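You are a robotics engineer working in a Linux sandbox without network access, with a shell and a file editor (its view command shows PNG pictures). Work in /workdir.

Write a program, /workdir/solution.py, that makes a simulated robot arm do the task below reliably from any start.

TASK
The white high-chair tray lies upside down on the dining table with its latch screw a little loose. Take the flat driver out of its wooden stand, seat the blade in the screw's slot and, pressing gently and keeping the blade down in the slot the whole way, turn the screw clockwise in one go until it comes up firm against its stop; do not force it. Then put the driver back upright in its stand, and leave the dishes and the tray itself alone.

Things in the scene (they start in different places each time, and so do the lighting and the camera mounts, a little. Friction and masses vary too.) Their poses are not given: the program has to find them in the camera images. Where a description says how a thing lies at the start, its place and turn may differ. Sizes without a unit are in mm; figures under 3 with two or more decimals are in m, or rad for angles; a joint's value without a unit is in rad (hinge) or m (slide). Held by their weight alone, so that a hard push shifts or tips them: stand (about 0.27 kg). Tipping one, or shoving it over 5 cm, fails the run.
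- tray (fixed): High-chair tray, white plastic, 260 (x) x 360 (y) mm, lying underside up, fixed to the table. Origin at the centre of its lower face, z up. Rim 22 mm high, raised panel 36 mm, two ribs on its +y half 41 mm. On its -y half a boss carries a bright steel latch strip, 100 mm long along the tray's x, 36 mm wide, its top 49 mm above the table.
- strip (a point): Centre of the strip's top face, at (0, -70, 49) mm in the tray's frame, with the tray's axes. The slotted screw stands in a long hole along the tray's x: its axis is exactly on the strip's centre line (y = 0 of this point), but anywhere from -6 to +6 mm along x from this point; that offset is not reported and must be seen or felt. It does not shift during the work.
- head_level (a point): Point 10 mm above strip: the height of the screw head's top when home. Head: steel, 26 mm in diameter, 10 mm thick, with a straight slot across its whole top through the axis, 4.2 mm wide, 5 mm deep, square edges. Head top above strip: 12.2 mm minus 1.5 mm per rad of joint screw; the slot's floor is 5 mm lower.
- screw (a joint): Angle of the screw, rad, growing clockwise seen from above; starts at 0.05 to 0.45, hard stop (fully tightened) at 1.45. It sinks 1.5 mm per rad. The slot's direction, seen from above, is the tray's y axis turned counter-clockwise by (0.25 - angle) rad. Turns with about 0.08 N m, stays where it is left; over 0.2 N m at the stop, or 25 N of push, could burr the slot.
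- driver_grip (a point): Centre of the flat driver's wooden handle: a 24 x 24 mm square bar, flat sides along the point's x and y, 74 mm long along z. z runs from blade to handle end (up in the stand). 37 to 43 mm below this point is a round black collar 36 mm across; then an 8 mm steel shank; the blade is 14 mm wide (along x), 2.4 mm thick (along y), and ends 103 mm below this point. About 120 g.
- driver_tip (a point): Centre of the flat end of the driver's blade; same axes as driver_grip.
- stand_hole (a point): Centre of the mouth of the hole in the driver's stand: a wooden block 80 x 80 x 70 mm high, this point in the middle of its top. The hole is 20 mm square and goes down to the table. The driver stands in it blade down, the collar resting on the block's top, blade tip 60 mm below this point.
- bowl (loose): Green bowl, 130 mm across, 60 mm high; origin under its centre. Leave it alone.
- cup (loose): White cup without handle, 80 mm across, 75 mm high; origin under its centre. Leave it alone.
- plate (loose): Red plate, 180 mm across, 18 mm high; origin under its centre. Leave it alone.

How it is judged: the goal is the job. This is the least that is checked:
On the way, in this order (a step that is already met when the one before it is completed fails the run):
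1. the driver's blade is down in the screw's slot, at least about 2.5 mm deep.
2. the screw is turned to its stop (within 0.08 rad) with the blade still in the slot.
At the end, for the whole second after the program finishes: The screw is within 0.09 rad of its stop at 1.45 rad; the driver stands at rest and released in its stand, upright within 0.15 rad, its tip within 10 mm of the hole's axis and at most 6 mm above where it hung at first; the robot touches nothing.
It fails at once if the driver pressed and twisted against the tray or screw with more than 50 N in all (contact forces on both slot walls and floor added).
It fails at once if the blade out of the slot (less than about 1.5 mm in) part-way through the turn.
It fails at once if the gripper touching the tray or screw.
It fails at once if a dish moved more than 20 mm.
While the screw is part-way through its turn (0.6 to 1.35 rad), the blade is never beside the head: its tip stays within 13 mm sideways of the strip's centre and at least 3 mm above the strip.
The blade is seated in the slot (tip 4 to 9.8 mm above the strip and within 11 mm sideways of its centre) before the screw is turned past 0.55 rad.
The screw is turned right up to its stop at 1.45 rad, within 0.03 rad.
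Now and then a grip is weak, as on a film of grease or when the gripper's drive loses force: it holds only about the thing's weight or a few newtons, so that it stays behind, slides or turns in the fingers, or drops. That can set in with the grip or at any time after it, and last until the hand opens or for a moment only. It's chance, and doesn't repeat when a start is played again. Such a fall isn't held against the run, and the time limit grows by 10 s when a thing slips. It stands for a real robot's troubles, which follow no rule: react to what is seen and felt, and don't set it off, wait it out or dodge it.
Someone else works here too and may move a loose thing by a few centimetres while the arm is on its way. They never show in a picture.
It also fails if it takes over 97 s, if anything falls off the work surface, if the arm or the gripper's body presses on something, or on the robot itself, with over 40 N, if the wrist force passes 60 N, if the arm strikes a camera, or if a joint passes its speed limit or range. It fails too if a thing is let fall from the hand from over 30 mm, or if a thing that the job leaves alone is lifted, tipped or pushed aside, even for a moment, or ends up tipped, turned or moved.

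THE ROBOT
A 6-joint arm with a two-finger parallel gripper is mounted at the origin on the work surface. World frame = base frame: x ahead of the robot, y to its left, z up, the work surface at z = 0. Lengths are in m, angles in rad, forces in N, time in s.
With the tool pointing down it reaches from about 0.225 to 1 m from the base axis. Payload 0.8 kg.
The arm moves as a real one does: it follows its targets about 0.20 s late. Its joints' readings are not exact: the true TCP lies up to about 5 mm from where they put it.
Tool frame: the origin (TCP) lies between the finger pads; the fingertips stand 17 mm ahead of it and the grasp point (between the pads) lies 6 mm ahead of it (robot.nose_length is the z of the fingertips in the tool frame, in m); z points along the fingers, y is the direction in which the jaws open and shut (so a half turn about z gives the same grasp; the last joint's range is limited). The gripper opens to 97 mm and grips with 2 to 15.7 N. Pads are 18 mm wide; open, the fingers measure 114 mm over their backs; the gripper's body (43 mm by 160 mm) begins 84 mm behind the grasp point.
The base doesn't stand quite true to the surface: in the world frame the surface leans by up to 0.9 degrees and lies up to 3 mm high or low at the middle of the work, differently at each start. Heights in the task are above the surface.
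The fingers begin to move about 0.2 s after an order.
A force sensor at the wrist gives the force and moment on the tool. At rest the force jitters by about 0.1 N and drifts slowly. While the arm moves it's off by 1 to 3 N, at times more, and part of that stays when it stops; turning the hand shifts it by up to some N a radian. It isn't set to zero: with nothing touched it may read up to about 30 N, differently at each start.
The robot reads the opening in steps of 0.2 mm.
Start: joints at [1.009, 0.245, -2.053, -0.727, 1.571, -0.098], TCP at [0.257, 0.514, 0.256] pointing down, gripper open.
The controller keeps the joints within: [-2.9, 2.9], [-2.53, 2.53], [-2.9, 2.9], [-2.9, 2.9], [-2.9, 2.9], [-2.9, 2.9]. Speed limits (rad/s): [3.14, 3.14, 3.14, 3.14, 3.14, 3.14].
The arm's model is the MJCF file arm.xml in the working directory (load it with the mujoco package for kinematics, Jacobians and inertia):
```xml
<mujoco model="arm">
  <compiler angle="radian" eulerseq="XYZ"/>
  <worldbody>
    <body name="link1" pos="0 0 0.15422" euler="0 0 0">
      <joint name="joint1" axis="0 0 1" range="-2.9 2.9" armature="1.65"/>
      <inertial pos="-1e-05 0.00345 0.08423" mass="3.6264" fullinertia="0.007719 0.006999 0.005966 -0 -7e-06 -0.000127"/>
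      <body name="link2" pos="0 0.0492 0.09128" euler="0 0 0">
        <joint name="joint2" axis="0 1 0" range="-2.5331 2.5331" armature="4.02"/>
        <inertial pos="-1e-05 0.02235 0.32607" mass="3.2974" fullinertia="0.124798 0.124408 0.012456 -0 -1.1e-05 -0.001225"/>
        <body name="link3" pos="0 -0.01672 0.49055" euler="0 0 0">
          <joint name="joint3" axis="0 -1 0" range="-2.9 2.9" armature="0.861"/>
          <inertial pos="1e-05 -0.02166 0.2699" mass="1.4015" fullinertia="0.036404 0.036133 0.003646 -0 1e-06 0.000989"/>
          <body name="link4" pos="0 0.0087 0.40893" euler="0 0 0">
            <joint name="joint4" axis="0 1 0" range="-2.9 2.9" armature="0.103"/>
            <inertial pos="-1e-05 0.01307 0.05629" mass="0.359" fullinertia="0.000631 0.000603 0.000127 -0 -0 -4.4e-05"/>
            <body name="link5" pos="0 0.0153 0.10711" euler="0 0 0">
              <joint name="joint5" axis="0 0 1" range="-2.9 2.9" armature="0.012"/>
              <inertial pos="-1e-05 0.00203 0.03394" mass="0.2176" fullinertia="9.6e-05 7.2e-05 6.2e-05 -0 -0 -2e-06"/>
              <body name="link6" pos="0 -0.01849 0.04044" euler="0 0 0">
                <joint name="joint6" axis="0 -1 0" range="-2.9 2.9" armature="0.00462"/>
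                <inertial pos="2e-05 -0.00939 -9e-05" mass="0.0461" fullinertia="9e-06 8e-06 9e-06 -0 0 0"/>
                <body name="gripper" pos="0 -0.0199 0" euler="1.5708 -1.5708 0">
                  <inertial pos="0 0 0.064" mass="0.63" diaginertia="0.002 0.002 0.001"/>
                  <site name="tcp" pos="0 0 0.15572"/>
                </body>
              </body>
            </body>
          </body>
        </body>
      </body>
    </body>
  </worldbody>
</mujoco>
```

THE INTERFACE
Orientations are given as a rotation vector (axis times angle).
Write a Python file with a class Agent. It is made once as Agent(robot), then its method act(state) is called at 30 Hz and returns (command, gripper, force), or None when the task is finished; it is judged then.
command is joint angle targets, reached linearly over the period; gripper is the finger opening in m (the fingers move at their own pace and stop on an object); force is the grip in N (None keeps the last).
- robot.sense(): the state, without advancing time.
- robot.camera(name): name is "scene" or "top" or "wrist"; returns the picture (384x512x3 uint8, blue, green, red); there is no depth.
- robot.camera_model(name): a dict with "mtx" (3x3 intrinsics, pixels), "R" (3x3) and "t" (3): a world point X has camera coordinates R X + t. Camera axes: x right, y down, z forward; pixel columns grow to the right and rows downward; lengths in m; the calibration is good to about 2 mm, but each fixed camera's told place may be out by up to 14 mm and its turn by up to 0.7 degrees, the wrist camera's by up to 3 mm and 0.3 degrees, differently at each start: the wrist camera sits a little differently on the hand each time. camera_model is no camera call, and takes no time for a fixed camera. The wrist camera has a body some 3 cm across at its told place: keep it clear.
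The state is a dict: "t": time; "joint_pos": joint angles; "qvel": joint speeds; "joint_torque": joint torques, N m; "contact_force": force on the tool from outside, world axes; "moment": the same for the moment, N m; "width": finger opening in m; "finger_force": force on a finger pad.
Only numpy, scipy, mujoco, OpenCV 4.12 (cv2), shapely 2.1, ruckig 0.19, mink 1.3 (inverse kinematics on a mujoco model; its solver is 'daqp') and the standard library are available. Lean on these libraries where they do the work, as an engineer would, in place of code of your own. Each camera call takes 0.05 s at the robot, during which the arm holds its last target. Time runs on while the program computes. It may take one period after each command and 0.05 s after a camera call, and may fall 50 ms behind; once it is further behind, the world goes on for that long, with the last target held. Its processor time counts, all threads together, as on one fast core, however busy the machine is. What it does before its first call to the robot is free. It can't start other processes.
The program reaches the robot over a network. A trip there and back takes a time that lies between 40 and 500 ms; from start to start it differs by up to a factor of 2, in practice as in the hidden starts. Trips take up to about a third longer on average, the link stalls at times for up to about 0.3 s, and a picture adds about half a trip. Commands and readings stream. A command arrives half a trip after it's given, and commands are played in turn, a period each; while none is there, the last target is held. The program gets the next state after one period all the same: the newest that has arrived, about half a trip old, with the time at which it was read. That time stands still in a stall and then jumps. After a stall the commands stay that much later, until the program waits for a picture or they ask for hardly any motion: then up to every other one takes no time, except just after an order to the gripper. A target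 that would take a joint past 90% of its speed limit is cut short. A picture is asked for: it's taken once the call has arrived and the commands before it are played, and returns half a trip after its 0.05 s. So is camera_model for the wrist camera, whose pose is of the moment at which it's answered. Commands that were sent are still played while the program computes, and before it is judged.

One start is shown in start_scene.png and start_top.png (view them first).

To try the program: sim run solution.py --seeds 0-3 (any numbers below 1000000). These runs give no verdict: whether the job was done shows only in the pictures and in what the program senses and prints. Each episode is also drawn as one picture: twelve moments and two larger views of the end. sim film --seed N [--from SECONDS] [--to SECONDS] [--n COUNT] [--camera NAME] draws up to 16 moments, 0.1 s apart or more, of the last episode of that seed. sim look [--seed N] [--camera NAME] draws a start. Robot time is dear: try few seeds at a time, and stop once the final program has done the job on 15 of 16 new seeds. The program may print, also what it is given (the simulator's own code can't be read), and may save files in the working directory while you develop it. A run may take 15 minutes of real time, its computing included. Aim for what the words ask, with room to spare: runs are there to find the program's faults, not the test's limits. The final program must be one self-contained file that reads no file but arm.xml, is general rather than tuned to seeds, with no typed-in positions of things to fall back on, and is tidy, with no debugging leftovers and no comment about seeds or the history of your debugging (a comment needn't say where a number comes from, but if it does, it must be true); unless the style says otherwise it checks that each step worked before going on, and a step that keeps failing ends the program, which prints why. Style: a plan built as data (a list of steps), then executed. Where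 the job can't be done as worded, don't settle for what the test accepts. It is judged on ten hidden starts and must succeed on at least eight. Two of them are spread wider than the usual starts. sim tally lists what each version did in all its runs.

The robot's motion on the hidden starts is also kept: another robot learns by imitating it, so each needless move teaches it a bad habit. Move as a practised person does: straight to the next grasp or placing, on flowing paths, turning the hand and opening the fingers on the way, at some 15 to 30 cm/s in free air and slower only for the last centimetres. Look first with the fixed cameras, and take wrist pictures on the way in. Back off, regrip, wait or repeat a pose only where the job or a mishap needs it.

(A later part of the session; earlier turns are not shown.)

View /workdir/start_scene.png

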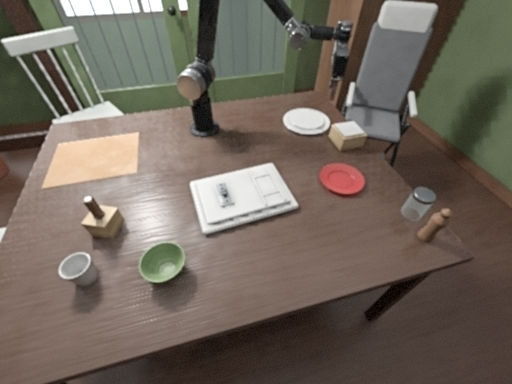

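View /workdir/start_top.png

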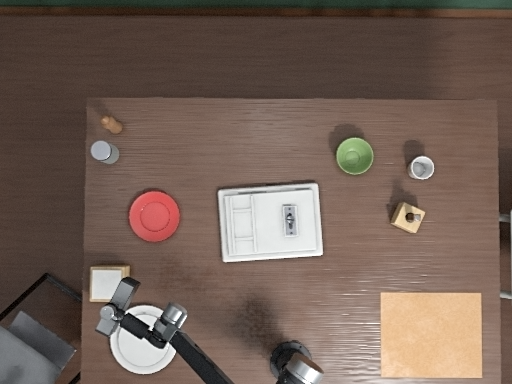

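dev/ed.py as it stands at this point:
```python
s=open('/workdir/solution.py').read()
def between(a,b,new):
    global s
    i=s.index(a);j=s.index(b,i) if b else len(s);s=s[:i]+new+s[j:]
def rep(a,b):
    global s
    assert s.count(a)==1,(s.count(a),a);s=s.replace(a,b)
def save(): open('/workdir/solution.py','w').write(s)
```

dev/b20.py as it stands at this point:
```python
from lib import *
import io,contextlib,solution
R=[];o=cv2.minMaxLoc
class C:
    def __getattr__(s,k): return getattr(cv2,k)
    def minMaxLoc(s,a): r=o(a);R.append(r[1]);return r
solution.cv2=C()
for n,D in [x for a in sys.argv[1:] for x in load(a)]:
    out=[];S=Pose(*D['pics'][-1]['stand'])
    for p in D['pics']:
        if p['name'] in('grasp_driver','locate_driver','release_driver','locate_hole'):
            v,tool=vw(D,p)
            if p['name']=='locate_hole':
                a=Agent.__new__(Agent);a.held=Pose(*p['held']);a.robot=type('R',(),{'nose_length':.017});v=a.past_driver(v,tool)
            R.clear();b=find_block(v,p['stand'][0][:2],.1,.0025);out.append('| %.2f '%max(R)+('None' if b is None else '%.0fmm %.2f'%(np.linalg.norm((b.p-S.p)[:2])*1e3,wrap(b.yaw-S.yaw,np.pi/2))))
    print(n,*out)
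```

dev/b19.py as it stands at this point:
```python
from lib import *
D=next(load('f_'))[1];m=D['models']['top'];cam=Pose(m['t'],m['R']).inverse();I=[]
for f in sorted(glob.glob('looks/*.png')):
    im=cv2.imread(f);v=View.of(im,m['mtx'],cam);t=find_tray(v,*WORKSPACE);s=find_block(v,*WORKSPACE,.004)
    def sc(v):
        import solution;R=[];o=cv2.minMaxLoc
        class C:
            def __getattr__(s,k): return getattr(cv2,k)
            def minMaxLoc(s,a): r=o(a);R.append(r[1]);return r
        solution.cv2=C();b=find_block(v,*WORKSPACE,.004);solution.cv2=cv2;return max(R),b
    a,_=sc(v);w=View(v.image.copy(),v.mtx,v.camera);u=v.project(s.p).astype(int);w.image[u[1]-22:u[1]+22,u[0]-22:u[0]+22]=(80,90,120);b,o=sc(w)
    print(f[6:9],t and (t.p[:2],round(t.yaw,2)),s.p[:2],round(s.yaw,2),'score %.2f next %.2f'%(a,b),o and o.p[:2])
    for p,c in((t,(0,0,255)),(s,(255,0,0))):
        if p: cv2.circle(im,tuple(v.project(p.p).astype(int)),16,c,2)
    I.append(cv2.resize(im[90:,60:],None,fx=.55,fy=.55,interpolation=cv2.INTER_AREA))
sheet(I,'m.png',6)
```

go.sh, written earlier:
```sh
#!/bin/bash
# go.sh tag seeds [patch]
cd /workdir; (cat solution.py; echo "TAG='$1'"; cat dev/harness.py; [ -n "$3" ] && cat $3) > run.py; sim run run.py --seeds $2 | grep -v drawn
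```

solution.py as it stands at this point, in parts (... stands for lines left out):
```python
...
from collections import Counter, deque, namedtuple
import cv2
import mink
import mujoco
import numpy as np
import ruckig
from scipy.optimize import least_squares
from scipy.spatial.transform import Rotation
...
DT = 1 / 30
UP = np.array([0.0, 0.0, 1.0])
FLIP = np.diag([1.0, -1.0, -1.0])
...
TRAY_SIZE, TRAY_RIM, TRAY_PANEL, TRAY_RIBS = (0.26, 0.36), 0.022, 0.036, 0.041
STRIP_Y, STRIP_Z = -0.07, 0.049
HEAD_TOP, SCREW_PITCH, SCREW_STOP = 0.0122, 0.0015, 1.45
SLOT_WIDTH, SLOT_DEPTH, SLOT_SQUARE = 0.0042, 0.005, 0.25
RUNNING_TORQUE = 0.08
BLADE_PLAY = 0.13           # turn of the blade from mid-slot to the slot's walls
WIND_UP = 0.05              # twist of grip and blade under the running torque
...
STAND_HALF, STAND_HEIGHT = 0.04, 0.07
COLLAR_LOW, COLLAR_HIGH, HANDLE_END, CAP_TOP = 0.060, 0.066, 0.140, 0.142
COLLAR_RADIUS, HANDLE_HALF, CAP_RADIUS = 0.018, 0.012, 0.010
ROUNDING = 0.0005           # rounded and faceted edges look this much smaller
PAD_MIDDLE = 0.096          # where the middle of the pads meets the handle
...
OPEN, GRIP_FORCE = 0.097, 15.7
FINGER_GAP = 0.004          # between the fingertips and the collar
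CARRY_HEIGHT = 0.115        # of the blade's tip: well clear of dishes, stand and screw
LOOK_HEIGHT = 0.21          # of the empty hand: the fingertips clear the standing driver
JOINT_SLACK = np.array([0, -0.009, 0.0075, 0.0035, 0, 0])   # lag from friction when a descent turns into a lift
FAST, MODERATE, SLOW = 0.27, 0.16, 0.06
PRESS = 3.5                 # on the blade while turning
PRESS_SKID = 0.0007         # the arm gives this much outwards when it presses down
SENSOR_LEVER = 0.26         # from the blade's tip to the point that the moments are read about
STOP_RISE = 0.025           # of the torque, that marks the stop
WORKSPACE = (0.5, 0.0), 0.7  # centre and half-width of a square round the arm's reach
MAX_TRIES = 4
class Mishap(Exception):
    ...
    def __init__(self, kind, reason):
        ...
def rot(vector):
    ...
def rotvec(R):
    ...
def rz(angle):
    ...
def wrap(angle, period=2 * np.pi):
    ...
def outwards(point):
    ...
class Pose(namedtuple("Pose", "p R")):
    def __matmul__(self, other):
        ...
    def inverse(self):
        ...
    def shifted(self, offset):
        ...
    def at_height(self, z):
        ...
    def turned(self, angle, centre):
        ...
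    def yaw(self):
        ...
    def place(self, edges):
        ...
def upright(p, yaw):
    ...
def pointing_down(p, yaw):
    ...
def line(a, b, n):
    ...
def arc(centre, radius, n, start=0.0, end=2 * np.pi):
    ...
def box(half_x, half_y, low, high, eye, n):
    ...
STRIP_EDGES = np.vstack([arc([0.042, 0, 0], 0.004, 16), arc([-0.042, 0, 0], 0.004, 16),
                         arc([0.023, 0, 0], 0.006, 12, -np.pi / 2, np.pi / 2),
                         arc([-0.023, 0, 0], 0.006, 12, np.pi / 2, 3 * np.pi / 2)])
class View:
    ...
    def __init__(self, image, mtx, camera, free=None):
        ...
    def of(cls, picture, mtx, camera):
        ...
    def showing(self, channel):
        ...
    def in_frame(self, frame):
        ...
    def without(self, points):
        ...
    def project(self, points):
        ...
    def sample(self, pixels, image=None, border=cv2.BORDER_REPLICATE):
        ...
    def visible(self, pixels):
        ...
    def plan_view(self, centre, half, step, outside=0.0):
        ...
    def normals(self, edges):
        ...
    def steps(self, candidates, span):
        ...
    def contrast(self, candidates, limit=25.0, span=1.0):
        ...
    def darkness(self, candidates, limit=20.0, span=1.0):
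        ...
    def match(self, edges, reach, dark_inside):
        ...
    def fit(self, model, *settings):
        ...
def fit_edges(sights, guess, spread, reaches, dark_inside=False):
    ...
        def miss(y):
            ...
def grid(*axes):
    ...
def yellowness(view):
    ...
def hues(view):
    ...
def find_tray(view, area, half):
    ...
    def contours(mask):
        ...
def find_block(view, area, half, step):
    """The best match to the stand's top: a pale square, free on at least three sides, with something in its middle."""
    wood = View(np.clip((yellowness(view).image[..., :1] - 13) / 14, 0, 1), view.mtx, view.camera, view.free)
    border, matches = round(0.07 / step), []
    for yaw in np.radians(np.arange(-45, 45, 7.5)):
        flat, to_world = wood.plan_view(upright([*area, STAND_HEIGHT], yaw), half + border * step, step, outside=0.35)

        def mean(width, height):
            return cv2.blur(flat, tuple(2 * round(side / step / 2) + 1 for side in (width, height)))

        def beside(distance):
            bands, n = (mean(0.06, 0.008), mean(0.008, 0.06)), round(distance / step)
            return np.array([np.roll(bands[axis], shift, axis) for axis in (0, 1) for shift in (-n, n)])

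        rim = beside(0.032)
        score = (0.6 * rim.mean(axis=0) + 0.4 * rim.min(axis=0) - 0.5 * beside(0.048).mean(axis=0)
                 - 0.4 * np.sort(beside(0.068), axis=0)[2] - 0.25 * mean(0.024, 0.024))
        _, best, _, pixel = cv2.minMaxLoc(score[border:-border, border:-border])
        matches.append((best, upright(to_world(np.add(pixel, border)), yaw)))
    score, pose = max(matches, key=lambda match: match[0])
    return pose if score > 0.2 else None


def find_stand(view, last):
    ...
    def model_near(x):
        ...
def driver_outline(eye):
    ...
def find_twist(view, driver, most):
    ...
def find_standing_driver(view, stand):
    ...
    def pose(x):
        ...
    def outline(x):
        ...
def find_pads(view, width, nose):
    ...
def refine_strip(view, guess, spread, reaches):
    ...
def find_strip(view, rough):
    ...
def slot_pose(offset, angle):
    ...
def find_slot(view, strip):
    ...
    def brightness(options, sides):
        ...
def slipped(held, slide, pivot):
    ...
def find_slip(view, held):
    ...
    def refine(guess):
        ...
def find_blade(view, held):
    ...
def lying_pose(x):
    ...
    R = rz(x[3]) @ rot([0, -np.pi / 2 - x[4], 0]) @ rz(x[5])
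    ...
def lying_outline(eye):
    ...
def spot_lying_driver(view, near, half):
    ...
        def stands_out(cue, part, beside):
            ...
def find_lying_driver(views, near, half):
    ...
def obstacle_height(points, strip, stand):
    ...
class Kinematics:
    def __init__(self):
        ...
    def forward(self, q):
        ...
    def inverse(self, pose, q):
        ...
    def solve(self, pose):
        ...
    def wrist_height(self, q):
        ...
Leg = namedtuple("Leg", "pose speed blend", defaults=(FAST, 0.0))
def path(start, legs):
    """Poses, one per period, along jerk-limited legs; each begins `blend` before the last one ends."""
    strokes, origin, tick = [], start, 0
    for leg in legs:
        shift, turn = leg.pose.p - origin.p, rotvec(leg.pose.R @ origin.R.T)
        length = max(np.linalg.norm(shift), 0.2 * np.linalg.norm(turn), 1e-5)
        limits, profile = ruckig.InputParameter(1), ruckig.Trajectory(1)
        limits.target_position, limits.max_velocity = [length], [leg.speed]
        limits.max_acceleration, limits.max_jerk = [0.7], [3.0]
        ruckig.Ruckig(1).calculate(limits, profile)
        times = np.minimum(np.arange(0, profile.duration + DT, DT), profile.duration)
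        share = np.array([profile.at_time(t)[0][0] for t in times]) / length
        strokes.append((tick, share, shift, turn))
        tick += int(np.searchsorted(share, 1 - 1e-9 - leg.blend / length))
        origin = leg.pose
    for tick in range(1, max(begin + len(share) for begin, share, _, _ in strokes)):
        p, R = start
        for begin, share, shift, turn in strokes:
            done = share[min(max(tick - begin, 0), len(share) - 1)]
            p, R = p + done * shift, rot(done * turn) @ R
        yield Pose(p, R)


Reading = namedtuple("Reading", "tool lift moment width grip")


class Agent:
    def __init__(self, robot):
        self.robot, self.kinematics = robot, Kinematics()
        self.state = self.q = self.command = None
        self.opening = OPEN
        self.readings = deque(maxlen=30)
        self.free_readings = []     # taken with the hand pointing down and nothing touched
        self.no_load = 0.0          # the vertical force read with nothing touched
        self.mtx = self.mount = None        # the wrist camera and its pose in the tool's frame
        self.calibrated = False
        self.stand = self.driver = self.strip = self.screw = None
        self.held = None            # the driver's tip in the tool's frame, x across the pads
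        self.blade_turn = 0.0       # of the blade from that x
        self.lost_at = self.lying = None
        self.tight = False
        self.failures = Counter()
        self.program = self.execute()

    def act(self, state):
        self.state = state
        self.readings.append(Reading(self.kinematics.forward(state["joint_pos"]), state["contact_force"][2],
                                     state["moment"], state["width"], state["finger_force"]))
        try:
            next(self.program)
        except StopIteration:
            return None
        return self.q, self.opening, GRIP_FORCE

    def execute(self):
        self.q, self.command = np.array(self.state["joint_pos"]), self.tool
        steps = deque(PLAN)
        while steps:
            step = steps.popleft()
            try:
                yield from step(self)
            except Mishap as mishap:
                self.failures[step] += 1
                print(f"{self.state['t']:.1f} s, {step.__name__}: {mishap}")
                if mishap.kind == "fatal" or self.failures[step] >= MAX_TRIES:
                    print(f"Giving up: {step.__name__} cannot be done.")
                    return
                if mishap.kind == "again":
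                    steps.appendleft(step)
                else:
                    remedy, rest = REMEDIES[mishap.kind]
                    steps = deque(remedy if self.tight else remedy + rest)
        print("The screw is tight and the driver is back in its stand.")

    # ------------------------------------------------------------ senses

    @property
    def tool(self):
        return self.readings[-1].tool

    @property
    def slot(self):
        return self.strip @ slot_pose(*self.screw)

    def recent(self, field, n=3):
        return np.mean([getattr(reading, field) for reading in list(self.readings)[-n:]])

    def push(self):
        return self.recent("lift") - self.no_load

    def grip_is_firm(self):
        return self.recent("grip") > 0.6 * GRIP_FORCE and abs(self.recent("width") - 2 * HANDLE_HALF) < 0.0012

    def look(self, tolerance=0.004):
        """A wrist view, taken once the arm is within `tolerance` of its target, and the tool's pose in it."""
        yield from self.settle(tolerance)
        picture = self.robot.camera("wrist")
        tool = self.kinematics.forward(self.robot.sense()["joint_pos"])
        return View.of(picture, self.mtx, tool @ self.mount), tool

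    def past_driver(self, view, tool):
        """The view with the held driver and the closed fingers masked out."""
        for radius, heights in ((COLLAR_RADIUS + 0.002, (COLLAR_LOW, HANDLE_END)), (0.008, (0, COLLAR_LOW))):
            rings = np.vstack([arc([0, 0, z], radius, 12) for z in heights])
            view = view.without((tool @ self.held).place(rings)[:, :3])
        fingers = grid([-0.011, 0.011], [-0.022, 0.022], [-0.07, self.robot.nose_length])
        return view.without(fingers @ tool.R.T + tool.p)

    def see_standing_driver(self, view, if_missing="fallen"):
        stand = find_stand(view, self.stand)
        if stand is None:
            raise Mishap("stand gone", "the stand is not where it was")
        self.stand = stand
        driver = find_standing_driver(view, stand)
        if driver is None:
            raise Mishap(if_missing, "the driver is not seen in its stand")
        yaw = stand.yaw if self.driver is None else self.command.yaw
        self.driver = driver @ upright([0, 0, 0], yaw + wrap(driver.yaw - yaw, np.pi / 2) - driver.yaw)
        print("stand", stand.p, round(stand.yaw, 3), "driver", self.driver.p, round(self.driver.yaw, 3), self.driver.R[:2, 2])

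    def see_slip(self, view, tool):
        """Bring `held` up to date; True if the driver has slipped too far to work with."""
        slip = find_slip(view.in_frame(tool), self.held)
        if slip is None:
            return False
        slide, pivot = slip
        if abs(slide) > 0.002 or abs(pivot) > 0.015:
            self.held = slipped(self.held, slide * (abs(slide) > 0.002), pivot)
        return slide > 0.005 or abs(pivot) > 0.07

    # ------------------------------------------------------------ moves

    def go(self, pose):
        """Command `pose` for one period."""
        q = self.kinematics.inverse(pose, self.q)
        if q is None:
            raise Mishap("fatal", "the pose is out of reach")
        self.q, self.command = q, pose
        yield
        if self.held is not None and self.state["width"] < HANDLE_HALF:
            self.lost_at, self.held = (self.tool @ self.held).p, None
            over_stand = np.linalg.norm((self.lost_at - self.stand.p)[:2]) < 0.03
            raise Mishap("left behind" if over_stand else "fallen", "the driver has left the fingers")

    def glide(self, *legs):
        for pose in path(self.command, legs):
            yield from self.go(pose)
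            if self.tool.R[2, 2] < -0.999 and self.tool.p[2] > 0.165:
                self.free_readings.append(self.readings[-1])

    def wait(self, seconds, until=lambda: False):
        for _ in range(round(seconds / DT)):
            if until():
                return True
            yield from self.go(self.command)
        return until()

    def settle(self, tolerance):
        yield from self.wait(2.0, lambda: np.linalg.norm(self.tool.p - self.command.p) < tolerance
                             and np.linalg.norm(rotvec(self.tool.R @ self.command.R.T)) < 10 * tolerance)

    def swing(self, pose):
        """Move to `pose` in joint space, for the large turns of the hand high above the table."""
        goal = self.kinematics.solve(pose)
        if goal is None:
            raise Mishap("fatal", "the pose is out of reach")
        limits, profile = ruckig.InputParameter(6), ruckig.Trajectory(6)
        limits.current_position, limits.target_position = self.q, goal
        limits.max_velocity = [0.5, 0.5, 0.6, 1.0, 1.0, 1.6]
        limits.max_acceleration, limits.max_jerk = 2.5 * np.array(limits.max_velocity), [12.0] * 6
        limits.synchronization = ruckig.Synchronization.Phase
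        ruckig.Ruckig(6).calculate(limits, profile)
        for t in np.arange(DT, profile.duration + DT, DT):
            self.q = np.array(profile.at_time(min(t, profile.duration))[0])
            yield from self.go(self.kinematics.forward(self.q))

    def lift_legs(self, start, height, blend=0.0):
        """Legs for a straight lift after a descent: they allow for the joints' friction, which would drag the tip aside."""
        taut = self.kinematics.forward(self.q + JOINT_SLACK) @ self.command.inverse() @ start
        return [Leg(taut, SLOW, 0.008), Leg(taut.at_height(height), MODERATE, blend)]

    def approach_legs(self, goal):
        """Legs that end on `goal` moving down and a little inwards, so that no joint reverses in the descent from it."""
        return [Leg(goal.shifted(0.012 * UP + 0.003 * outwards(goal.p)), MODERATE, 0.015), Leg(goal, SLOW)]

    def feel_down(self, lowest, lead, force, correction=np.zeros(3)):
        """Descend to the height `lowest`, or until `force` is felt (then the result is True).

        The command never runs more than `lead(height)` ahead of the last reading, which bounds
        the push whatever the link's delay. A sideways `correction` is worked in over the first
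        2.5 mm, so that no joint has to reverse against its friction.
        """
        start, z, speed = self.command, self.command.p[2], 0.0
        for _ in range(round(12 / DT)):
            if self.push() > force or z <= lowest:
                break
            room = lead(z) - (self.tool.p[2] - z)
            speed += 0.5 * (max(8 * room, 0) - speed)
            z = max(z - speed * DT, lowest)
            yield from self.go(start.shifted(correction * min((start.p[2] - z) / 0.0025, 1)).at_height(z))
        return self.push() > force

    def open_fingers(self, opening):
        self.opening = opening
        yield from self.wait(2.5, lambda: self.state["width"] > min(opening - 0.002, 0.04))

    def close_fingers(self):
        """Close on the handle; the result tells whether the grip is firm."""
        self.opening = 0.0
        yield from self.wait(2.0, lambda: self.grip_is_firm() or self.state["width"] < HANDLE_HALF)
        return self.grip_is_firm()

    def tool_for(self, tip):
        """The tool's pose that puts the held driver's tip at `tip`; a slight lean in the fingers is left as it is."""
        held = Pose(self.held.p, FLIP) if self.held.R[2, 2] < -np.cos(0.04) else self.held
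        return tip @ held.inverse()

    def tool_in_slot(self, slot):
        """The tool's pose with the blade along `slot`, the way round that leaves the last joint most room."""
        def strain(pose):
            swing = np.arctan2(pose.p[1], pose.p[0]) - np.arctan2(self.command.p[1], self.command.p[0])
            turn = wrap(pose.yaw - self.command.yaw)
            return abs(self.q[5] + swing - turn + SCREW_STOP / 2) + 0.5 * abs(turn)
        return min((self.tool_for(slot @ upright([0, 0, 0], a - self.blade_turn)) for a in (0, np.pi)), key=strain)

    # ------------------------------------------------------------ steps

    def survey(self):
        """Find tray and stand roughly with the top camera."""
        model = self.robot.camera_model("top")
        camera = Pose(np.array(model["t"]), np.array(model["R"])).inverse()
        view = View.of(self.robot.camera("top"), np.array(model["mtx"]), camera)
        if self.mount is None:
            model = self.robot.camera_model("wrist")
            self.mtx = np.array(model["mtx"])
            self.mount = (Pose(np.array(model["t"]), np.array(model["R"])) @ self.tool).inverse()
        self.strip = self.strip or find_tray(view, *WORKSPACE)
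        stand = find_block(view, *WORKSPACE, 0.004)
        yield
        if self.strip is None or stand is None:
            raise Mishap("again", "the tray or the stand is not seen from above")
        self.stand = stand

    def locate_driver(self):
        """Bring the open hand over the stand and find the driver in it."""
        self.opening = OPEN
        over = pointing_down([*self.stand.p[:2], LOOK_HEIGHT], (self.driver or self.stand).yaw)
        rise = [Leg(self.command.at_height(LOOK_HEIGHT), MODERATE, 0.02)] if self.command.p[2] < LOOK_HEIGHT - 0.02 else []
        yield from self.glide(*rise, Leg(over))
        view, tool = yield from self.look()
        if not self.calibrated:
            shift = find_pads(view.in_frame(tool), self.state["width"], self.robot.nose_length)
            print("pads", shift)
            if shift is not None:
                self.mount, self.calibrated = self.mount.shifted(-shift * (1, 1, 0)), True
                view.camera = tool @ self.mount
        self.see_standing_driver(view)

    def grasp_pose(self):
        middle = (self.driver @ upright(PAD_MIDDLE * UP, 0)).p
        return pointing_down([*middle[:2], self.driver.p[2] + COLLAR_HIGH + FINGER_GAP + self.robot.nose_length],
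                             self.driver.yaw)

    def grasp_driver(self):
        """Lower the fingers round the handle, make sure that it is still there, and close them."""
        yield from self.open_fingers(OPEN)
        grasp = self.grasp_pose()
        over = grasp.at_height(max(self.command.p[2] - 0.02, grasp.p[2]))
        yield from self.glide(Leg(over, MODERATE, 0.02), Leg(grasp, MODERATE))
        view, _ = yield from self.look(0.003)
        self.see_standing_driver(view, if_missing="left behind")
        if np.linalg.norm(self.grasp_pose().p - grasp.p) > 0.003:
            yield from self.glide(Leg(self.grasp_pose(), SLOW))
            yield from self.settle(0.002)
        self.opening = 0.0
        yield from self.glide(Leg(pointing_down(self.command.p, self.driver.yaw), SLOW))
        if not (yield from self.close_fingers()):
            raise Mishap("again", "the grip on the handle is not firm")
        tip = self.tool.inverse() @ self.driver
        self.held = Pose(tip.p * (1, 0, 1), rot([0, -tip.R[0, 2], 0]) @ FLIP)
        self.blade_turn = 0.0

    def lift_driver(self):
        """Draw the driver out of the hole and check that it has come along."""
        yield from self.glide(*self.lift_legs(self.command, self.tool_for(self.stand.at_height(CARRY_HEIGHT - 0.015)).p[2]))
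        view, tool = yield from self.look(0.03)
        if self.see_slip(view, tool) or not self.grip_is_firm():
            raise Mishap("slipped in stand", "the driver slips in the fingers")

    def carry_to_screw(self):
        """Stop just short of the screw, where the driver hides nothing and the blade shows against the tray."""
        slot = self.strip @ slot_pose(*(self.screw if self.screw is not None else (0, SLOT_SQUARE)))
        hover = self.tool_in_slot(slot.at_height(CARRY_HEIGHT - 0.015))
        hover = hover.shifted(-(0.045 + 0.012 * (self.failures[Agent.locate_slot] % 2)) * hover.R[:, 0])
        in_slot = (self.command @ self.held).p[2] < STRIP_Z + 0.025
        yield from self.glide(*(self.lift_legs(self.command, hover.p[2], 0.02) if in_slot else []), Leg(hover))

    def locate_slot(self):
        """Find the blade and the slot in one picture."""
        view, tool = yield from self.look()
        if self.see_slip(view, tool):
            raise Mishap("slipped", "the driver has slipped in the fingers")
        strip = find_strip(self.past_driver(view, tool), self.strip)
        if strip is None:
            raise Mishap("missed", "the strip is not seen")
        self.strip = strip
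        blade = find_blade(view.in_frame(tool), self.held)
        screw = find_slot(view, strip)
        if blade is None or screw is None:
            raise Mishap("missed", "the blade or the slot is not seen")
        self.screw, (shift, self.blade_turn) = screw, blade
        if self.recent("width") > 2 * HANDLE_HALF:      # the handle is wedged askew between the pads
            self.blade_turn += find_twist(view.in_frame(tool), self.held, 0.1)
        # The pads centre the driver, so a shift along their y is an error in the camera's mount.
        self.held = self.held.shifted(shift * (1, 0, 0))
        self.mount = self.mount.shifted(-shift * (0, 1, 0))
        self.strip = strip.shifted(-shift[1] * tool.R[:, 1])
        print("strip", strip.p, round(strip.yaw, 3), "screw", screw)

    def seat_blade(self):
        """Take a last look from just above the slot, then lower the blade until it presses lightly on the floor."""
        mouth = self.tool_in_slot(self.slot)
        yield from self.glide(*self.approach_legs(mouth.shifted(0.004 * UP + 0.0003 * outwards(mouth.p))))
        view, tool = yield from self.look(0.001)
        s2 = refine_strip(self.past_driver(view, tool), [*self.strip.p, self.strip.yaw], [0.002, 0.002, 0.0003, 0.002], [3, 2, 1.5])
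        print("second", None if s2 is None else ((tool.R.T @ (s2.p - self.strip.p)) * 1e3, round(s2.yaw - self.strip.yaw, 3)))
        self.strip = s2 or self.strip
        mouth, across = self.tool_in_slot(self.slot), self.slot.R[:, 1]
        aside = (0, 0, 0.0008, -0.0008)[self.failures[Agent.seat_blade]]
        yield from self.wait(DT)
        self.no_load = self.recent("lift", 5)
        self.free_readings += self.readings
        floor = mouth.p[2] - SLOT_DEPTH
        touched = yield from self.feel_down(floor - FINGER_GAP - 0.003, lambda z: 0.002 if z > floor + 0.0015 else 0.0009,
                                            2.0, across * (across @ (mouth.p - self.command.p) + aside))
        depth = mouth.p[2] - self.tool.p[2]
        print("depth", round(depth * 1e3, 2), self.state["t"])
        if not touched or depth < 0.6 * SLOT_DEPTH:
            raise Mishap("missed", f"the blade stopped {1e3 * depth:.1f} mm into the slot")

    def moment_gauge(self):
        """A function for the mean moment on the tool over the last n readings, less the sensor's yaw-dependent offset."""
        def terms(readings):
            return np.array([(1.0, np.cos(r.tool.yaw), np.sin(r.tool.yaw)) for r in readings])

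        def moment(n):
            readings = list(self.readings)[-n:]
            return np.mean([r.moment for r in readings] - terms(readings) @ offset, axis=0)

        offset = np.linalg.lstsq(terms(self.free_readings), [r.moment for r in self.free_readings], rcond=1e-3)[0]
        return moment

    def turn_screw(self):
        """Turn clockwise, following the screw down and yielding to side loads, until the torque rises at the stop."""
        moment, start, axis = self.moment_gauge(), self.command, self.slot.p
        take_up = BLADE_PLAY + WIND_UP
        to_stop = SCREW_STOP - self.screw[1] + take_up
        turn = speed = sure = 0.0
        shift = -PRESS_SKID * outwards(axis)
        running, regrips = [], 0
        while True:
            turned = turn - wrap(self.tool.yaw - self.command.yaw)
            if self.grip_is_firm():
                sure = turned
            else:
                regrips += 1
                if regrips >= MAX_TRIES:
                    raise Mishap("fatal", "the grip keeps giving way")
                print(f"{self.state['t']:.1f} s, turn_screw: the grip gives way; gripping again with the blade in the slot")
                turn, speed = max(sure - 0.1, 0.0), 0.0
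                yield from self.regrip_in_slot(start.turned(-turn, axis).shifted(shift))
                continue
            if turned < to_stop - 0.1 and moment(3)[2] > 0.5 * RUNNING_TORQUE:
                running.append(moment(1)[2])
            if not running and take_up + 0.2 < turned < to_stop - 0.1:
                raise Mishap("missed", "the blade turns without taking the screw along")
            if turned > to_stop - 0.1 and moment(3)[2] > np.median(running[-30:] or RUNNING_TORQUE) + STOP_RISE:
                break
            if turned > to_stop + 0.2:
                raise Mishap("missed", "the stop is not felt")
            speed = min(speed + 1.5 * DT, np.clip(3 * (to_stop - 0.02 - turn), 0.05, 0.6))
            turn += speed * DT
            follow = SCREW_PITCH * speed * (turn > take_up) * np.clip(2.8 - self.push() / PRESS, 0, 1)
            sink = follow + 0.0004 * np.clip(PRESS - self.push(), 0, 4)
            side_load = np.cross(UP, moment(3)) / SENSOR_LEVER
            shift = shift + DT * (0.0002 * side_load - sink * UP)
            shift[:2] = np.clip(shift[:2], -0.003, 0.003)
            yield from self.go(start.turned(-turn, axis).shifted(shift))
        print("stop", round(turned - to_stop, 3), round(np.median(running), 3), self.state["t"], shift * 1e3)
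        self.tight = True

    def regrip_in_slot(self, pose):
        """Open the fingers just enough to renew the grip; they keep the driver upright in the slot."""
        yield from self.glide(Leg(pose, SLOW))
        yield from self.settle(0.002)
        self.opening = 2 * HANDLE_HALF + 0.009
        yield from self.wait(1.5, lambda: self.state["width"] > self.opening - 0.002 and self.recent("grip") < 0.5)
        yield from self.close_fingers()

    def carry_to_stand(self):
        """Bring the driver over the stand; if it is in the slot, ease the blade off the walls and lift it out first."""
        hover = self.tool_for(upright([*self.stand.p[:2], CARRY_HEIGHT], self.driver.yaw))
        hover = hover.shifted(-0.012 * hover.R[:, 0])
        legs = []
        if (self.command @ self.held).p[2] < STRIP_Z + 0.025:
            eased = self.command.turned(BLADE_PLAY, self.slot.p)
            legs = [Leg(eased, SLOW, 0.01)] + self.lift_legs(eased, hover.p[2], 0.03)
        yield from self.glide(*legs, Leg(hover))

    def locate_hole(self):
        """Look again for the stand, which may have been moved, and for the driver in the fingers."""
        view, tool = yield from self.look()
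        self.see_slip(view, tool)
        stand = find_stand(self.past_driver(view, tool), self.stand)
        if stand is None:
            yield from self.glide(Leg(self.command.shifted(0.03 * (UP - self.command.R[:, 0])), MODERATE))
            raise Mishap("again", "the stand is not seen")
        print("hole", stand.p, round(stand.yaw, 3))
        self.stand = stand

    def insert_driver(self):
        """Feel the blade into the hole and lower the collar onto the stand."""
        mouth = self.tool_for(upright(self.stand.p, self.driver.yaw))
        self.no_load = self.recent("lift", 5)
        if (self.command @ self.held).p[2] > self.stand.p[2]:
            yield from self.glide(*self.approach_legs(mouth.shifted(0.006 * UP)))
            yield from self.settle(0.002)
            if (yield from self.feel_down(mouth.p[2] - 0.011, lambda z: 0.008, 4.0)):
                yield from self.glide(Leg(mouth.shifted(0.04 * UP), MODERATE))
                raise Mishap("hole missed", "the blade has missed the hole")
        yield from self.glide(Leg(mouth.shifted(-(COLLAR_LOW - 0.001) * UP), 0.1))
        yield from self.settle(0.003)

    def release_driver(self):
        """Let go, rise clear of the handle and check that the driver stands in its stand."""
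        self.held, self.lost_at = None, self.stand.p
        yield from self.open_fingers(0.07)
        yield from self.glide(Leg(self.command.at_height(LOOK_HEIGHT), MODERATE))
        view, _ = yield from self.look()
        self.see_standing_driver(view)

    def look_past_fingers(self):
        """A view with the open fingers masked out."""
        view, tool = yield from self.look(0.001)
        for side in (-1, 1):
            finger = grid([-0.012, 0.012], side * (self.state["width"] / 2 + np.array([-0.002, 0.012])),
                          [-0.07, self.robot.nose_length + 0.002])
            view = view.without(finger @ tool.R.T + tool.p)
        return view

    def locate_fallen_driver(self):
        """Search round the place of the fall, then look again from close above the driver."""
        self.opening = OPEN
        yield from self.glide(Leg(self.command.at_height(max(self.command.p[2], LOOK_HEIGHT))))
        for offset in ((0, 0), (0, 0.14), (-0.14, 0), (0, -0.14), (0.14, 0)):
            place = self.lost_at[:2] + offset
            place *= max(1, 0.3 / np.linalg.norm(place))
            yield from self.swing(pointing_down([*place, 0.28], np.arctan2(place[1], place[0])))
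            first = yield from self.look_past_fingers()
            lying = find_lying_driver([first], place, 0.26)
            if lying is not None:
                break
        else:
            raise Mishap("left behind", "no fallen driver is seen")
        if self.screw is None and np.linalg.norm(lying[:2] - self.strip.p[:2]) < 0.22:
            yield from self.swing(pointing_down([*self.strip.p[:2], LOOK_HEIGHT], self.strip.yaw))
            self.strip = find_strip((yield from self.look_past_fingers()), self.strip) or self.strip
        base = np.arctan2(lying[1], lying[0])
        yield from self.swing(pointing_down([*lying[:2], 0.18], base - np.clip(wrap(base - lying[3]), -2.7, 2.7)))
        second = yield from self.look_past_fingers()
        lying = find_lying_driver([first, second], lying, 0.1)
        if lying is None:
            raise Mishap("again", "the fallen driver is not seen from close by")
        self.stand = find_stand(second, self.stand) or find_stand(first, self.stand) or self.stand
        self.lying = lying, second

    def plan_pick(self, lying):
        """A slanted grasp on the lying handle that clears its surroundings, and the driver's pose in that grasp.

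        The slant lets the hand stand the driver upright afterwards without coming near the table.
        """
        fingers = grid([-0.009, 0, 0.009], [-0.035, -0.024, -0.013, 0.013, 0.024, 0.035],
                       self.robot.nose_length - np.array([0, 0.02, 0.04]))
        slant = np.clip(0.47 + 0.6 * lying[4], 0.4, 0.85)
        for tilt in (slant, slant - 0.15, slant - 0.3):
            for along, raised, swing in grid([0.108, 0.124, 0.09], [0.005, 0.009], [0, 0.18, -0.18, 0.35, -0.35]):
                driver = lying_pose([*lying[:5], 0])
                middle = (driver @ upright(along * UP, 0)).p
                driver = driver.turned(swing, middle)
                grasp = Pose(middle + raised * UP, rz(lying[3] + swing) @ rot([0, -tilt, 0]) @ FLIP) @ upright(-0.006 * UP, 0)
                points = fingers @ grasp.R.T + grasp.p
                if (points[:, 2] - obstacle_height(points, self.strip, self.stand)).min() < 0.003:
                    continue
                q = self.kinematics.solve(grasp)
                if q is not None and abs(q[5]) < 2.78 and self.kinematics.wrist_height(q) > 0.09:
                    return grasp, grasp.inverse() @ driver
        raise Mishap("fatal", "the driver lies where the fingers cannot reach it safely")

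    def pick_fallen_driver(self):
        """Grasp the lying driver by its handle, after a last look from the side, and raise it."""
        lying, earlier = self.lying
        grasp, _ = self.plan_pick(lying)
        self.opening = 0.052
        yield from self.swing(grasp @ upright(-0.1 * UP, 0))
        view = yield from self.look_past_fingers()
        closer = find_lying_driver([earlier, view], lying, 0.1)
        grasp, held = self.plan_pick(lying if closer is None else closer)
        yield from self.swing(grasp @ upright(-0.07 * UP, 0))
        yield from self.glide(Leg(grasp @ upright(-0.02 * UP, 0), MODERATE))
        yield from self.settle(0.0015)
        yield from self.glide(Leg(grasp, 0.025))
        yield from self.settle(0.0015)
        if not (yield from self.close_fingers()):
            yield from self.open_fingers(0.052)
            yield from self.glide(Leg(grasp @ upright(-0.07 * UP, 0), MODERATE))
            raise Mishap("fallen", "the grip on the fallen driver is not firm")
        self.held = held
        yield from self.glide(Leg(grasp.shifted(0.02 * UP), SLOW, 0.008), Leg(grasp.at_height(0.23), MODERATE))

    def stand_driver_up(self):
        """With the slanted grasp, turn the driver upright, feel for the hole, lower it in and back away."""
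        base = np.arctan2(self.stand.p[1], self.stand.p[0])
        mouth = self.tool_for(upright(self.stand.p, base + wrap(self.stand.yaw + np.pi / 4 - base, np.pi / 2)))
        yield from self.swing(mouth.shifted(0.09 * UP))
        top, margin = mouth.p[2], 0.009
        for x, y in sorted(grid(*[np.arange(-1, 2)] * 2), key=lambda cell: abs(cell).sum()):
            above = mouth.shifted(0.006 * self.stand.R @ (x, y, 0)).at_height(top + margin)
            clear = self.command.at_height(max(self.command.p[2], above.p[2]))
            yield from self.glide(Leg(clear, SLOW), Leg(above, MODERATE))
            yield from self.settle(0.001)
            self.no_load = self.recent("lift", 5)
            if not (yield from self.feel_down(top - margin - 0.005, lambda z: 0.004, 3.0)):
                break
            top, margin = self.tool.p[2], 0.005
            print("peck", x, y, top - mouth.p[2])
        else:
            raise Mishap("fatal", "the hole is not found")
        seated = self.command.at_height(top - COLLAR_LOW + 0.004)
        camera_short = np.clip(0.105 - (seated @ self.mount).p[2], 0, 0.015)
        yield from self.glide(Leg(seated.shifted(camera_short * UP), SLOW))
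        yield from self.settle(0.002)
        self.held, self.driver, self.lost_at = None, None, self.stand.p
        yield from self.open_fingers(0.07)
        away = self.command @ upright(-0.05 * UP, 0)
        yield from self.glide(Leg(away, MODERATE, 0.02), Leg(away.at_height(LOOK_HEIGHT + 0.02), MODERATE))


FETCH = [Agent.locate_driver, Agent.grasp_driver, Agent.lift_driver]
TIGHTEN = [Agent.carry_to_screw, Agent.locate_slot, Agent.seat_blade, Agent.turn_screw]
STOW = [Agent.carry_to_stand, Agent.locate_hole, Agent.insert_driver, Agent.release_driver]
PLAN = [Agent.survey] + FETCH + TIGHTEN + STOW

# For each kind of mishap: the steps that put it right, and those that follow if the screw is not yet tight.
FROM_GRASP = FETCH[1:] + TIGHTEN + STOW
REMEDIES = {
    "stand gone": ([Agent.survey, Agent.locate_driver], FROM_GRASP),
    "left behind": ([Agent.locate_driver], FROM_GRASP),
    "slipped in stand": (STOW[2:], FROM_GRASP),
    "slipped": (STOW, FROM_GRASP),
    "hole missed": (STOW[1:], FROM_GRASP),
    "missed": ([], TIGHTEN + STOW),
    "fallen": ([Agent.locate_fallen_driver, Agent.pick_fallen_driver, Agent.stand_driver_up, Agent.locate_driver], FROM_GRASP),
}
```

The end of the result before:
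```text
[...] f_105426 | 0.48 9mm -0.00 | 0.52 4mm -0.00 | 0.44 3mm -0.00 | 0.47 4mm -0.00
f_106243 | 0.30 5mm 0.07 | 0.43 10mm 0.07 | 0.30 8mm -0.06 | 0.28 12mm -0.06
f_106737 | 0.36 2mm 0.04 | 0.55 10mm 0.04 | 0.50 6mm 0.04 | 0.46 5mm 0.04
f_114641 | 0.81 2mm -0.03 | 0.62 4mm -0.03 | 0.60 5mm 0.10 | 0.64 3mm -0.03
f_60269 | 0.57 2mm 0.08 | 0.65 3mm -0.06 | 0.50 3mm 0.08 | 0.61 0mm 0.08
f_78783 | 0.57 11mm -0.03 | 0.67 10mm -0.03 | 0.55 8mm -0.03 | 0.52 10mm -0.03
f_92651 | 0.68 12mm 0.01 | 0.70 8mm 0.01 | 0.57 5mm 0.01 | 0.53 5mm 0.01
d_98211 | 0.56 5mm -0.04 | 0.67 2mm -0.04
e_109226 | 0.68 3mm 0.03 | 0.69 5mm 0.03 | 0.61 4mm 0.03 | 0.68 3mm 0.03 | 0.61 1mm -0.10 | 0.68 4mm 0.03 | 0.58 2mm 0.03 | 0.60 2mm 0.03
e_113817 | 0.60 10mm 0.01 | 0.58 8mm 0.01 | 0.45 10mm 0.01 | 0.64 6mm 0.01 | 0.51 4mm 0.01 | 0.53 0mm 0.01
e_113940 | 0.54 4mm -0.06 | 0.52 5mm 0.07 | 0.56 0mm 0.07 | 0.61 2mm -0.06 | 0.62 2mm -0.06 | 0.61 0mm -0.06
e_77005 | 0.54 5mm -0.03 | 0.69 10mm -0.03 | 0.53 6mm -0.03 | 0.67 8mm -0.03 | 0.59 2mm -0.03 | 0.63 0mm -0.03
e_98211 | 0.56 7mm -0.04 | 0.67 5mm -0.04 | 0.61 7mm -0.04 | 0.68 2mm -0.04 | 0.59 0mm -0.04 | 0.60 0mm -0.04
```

```bash
cd /workdir; cat > dev/edit10.py <<'E'
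from ed import *
rep('''    wood = View(np.clip((yellowness(view).image[..., :1] - 13) / 14, 0, 1), view.mtx, view.camera, view.free)
''','''    yellow = yellowness(view).image[..., :1]
    table = np.clip(np.median(yellow) + 2, 13, 22).astype(np.float32)
    wood = View(np.clip((yellow - table) / 13, 0, 1), view.mtx, view.camera, view.free)
''')
rep("score > 0.2 else","score > 0.15 else")
rep('raise Mishap("stand gone", "the stand is not where it was")','raise Mishap("look again", "the stand is not seen")')
rep('''    "stand gone": ([Agent.survey, Agent.locate_driver], FROM_GRASP),\n''','')
import ed; ed.s=ed.s.replace('"left behind"','"look again"')
rep("over = pointing_down([*self.stand.p[:2], LOOK_HEIGHT], (self","height = LOOK_HEIGHT + 0.03 * self.failures[Agent.locate_driver]\n        over = pointing_down([*self.stand.p[:2], height], (self")
between("        if self.mount is None:","    def locate_driver",'''        model = self.robot.camera_model("wrist")
        self.mtx = np.array(model["mtx"])
        self.mount = (Pose(np.array(model["t"]), np.array(model["R"])) @ self.tool).inverse()
        self.strip, self.stand = find_tray(view, *WORKSPACE), find_block(view, *WORKSPACE, 0.004)
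        yield
        if self.strip is None or self.stand is None:
            raise Mishap("again", "the tray or the stand is not seen from above")

''')
save()
E
(cd dev; python edit10.py); python dev/b20.py f_106; python dev/b19.py | sed 's/.*score//' | sort | head -3
cat > dev/fault.py <<'E'
_A2=Agent
class Agent(_A2):
    _n=0;_d=0;_weak=False
    def act(s,st):
        out=_A2.act(s,st)
        if out is None: return None
        if s._step()==F_STEP: s._n+=1
        if F_KIND=='weak':
            if s._n==F_AT and not s._d: s._weak=True;s._d=1
            if out[1]>0.02: s._weak=False
            return (out[0],out[1],2.0) if s._weak else out
        if s._n>=F_AT and s._d<F_KIND: s._d+=1;return out[0],(.0246 if F_KIND<8 else .032),out[2]
        return out
E
t(){ (cat dev/fault.py; echo "F_STEP='$2';F_AT=$3;F_KIND=$4") > dev/p2.py; echo "== $2 $3 $4"; dev/go.sh g $1 dev/p2.py | grep -v -e standq -e padq -e stripq -e '^    pads' -e printed -e ' run$' | cut -c1-150; }
t 22 lift_driver 22 2; t 23 carry_to_screw 20 2; t 24 carry_to_stand 45 2; t 25 turn_screw 45 "'weak'"; t 26 carry_to_stand 38 12
```

```text
f_106243 | 0.66 2mm 0.07 | 0.62 8mm -0.06 | 0.56 6mm -0.06 | 0.58 2mm -0.06
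f_106737 | 0.58 2mm 0.04 | 0.67 10mm 0.04 | 0.62 6mm 0.04 | 0.58 5mm 0.04
 0.39 next 0.21 [0.23 0.69]
 0.48 next 0.16 [0.22 0.7 ]
 0.49 next 0.15 [0.28 0.69]
== lift_driver 22 2
seed 22: ran (43.44 s, 1.01 s of it while the program computed)
  peaks (forces smoothed over 0.04 s; joint_speed as a share of its limit): {'wrist_N': 9.15, 'joint_speed': 0.23}
    stand [ 0.5131 -0.368   0.0687] 0.066 driver [ 0.5127 -0.3678  0.0087] -0.125 [ 0.0087 -0.0032]
    stand [ 0.513  -0.3679  0.0679] 0.068 driver [ 0.512  -0.3675  0.008 ] -0.115 [ 0.0169 -0.009 ]
    slip [  0.7 -16.3  -0.3] 0.28
       other [24.8 -1.8  0.2] 0.84
    9.9 s, lift_driver: the driver slips in the fingers
    stand [ 0.5131 -0.3681  0.0689] 0.066 driver [ 0.5137 -0.3685  0.0089] -0.146 [ 0.0088 -0.0005]
    stand [ 0.5128 -0.3681  0.0677] 0.067 driver [ 0.5125 -0.3679  0.0078] -0.116 [ 0.0176 -0.0092]
    slip [-0.1 -3.8  0.2] 0.92
    slip [-0.1 -3.9  0.2] 0.91
    blade [20.0, 8.1] [0.57 0.17] 0.87
    strip [0.6793 0.0675 0.0428] 0.098 screw [-0.0004  0.4498]
    second (array([-0.7909,  0.2056, -0.1517]), np.float64(-0.001))
    depth 4.52 27.5417
    stop 0.039 0.089 32.075 [ 0.9978 -0.7606 -1.4833]
    slip [-1.3 -1.4  0.4] 0.84
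    hole [ 0.5131 -0.368   0.0683] 0.068
    stand [ 0.5132 -0.3679  0.0691] 0.066 driver [ 0.514  -0.3686  0.0091] -0.146 [0.0097 0.0003]
    The screw is tight and the driver is back in its stand.
    /workdir/data/g_112764.pkl
== carry_to_screw 20 2
seed 23: ran (42.65 s, 0.97 s of it while the program computed)
  peaks (forces smoothed over 0.04 s; joint_speed as a share of its limit): {'wrist_N': 9.07, 'joint_speed': 0.24}
    stand [ 0.5732 -0.305   0.0767] 0.399 driver [ 0.5731 -0.305   0.0167] 0.36 [0.0034 0.0022]
    stand [ 0.5737 -0.3044  0.0761] 0.398 driver [ 0.5733 -0.3047  0.0161] 0.368 [0.0021 0.006 ]
    slip [-0.5  5.   0.4] 0.81
    slip [0.6 3.9 0.4] 0.31
       other [24.6 11.3  0.3] 0.94
    10.5 s, locate_slot: the driver has slipped in the fingers
    slip [-0.2 -2.9  0.5] 0.84
    hole [ 0.5728 -0.3052  0.076 ] 0.399
    stand [ 0.5728 -0.3044  0.0768] 0.399 driver [ 0.5733 -0.3061  0.0168] 0.373 [0.0079 0.0074]
    stand [ 0.5733 -0.3043  0.0758] 0.399 driver [ 0.5737 -0.3053  0.0158] 0.369 [ 0.0059 -0.0001]
    slip [-1.   4.9  0.4] 0.77
    slip [-0.5  7.   0.4] 0.8
    blade [20.0, 12.3] [-0.17  0.39] 0.8
    strip [ 0.596  -0.0006  0.0524] -0.231 screw [0.0016 0.3892]
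    second (array([-0.8773,  0.3284, -0.0253]), np.float64(-0.002))
    depth 4.84 28.3
    stop 0.034 0.082 32.8083 [ 0.1704 -1.3128 -1.5362]
    slip [-0.4 -0.1 -0.1] 0.73
    hole [ 0.5725 -0.3043  0.0756] 0.402
    stand [ 0.5726 -0.304   0.0766] 0.4 driver [ 0.572  -0.3046  0.0167] 0.386 [0.0103 0.0079]
    The screw is tight and the driver is back in its stand.
    /workdir/data/g_79665.pkl
== carry_to_stand 45 2
seed 24: ran (32.67 s, 0.88 s of it while the program computed)
  peaks (forces smoothed over 0.04 s; joint_speed as a share of its limit): {'wrist_N': 6.62, 'joint_speed': 0.25}
    stand [ 0.5588 -0.3966  0.0616] 0.527 driver [ 0.5586 -0.3959  0.0016] 0.088 [-0.0014 -0.0172]
    stand [ 0.5584 -0.3963  0.061 ] 0.516 driver [ 0.5578 -0.3959  0.001 ] 0.057 [ 0.0036 -0.024 ]
    slip [-0.4 -0.1  0.6] 0.78
    slip [-0.5  0.6  1.2] 0.69
       other [-0.3  3.7  0.5] 0.75
    blade [20.0, 13.1] [ 0.44 -0.91] 1.0
    strip [0.5407 0.0887 0.0458] 0.008 screw [0.0005 0.2907]
    second (array([-1.0419,  0.3102, -0.115 ]), np.float64(-0.001))
    depth 4.63 17.05
    stop 0.034 0.081 21.9083 [-0.4272 -1.2499 -1.7351]
    slip [-1.6 11.1  0.3] 0.3
       other [21.7  7.3  1.1] 0.88
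    hole [ 0.5578 -0.3965  0.0585] 0.545
    stand [ 0.5589 -0.3972  0.0639] 0.526 driver [ 0.5594 -0.3958  0.0039] 0.039 [ 0.0022 -0.0251]
    The screw is tight and the driver is back in its stand.
    /workdir/data/g_114339.pkl
== turn_screw 45 'weak'
seed 25: ran (35.86 s, 0.82 s of it while the program computed)
  peaks (forces smoothed over 0.04 s; joint_speed as a share of its limit): {'wrist_N': 9.38, 'joint_speed': 0.27}
    stand [ 0.6008 -0.2378  0.07  ] 0.095 driver [ 0.6002 -0.2374  0.01  ] 0.378 [ 0.0143 -0.0087]
    stand [ 0.5999 -0.2382  0.0698] 0.092 driver [ 0.5991 -0.2383  0.0099] 0.379 [ 0.0267 -0.0042]
    slip [-0.1  2.3  0.7] 0.92
    slip [-0.1  2.6  0.3] 0.83
    blade [20.0, 10.2] [-0.11  0.03] 1.0
    strip [0.4513 0.0233 0.0499] -0.072 screw [-0.0056  0.1302]
    second (array([-0.8316,  0.7625, -0.0628]), np.float64(0.001))
    depth 4.66 15.9
    17.6 s, turn_screw: the grip gives way; gripping again with the blade in the slot
    stop 0.121 0.09 25.675 [-0.9277  0.2384 -5.9648]
    slip [-1.7 15.6  0.5] 0.5
       other [ -3.9 -11.4   1. ] 0.79
    hole [ 0.6005 -0.2378  0.07  ] 0.089
    stand [ 0.6007 -0.2375  0.0708] 0.092 driver [ 0.6002 -0.2375  0.0108] 0.463 [ 0.0194 -0.004 ]
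    The screw is tight and the driver is back in its stand.
    /workdir/data/g_98158.pkl
== carry_to_stand 38 12
seed 26: ran (51.68 s, 4.42 s of it while the program computed)
  peaks (forces smoothed over 0.04 s; joint_speed as a share of its limit): {'wrist_N': 7.85, 'joint_speed': 0.49}
    stand [ 0.4858 -0.4451  0.069 ] -0.312 driver [ 0.4859 -0.445   0.009 ] -0.324 [ 0.0051 -0.0041]
    stand [ 0.4858 -0.4453  0.0694] -0.312 driver [ 0.4853 -0.4447  0.0094] -0.314 [ 0.0091 -0.0106]
    slip [ 0.1 -3.5  0.2] 0.77
    slip [0.3 1.1 0.2] 0.86
    blade [20.0, 8.0] [0.39 0.  ] 0.87
    strip [0.6481 0.1074 0.0439] 0.129 screw [0.0038 0.2705]
    second (array([-0.5605, -0.2872, -0.4463]), np.float64(-0.001))
    depth 4.43 17.9083
    stop 0.042 0.078 22.7917 [-0.1402 -0.5724 -1.7342]
    25.0 s, carry_to_stand: the driver has left the fingers
    lying 0.89 [ 576.    -6.9   -5.1 1229.5   49.9 -112.7] 0.71
    lying 0.77 [ 589.7   -7.8   39.7 1148.6  384.8    1.2] 0.54
    lying 0.75 [ 595.2   -8.1   50.8 1075.2  433.6   17.4] 0.36
    lying 0.73 [ 592.   -21.2   36.4  979.6 -299.9   -8.9] 0.22
    lying 0.71 [ 559.3  -18.5   37.8 1978.4  785.8  323.8] 0.24
    30.0 s, locate_fallen_driver: the fallen driver is not seen from close by
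    lying 0.89 [ 576.5   -7.3   -3.  1230.6   45.5 -111.3] 0.72
    lying 0.78 [ 589.    -7.6   39.7 1126.3  377.6 -122.1] 0.51
    lying 0.74 [ 594.1   -8.1   48.7 1050.3  435.9 -117.5] 0.39
    lying 0.73 [ 595.    -8.1   49.6 1038.4  436.4 -131.5] 0.39
    lying 0.7 [ 559.4  -18.7   37.  1993.6  808.7  359.8] 0.23
    36.4 s, locate_fallen_driver: the fallen driver is not seen from close by
    lying 0.88 [ 572.9   -6.7  -13.3 1217.7   17.  -257.9] 0.68
    lying 0.78 [ 589.2   -8.    39.5 1140.6  386.8  -48.4] 0.5
    lying 0.75 [ 593.6   -7.9   49.6 1054.5  439.5 -122.8] 0.36
    lying 0.74 [ 594.    -8.3   46.8 1048.5  416.1  -84.1] 0.38
    lying 0.71 [ 559.   -18.9   36.2 1989.7  807.6  350.4] 0.24
    42.9 s, locate_fallen_driver: the fallen driver is not seen from close by
    lying 0.88 [ 573.6   -7.   -10.9 1217.5   15.  -272.2] 0.71
    lying 0.77 [ 589.1   -7.5   39.1 1129.1  373.6 -108.6] 0.52
    lying 0.75 [ 593.9   -8.    49.3 1050.   435.6 -121.5] 0.35
    lying 0.74 [ 594.9   -8.3   49.2 1037.4  434.3 -131.6] 0.39
    lying 0.71 [ 559.   -19.    36.2 1990.2  810.   362.1] 0.24
    49.4 s, locate_fallen_driver: the fallen driver is not seen from close by
    Giving up: locate_fallen_driver cannot be done.
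    /workdir/data/g_102501.pkl
```

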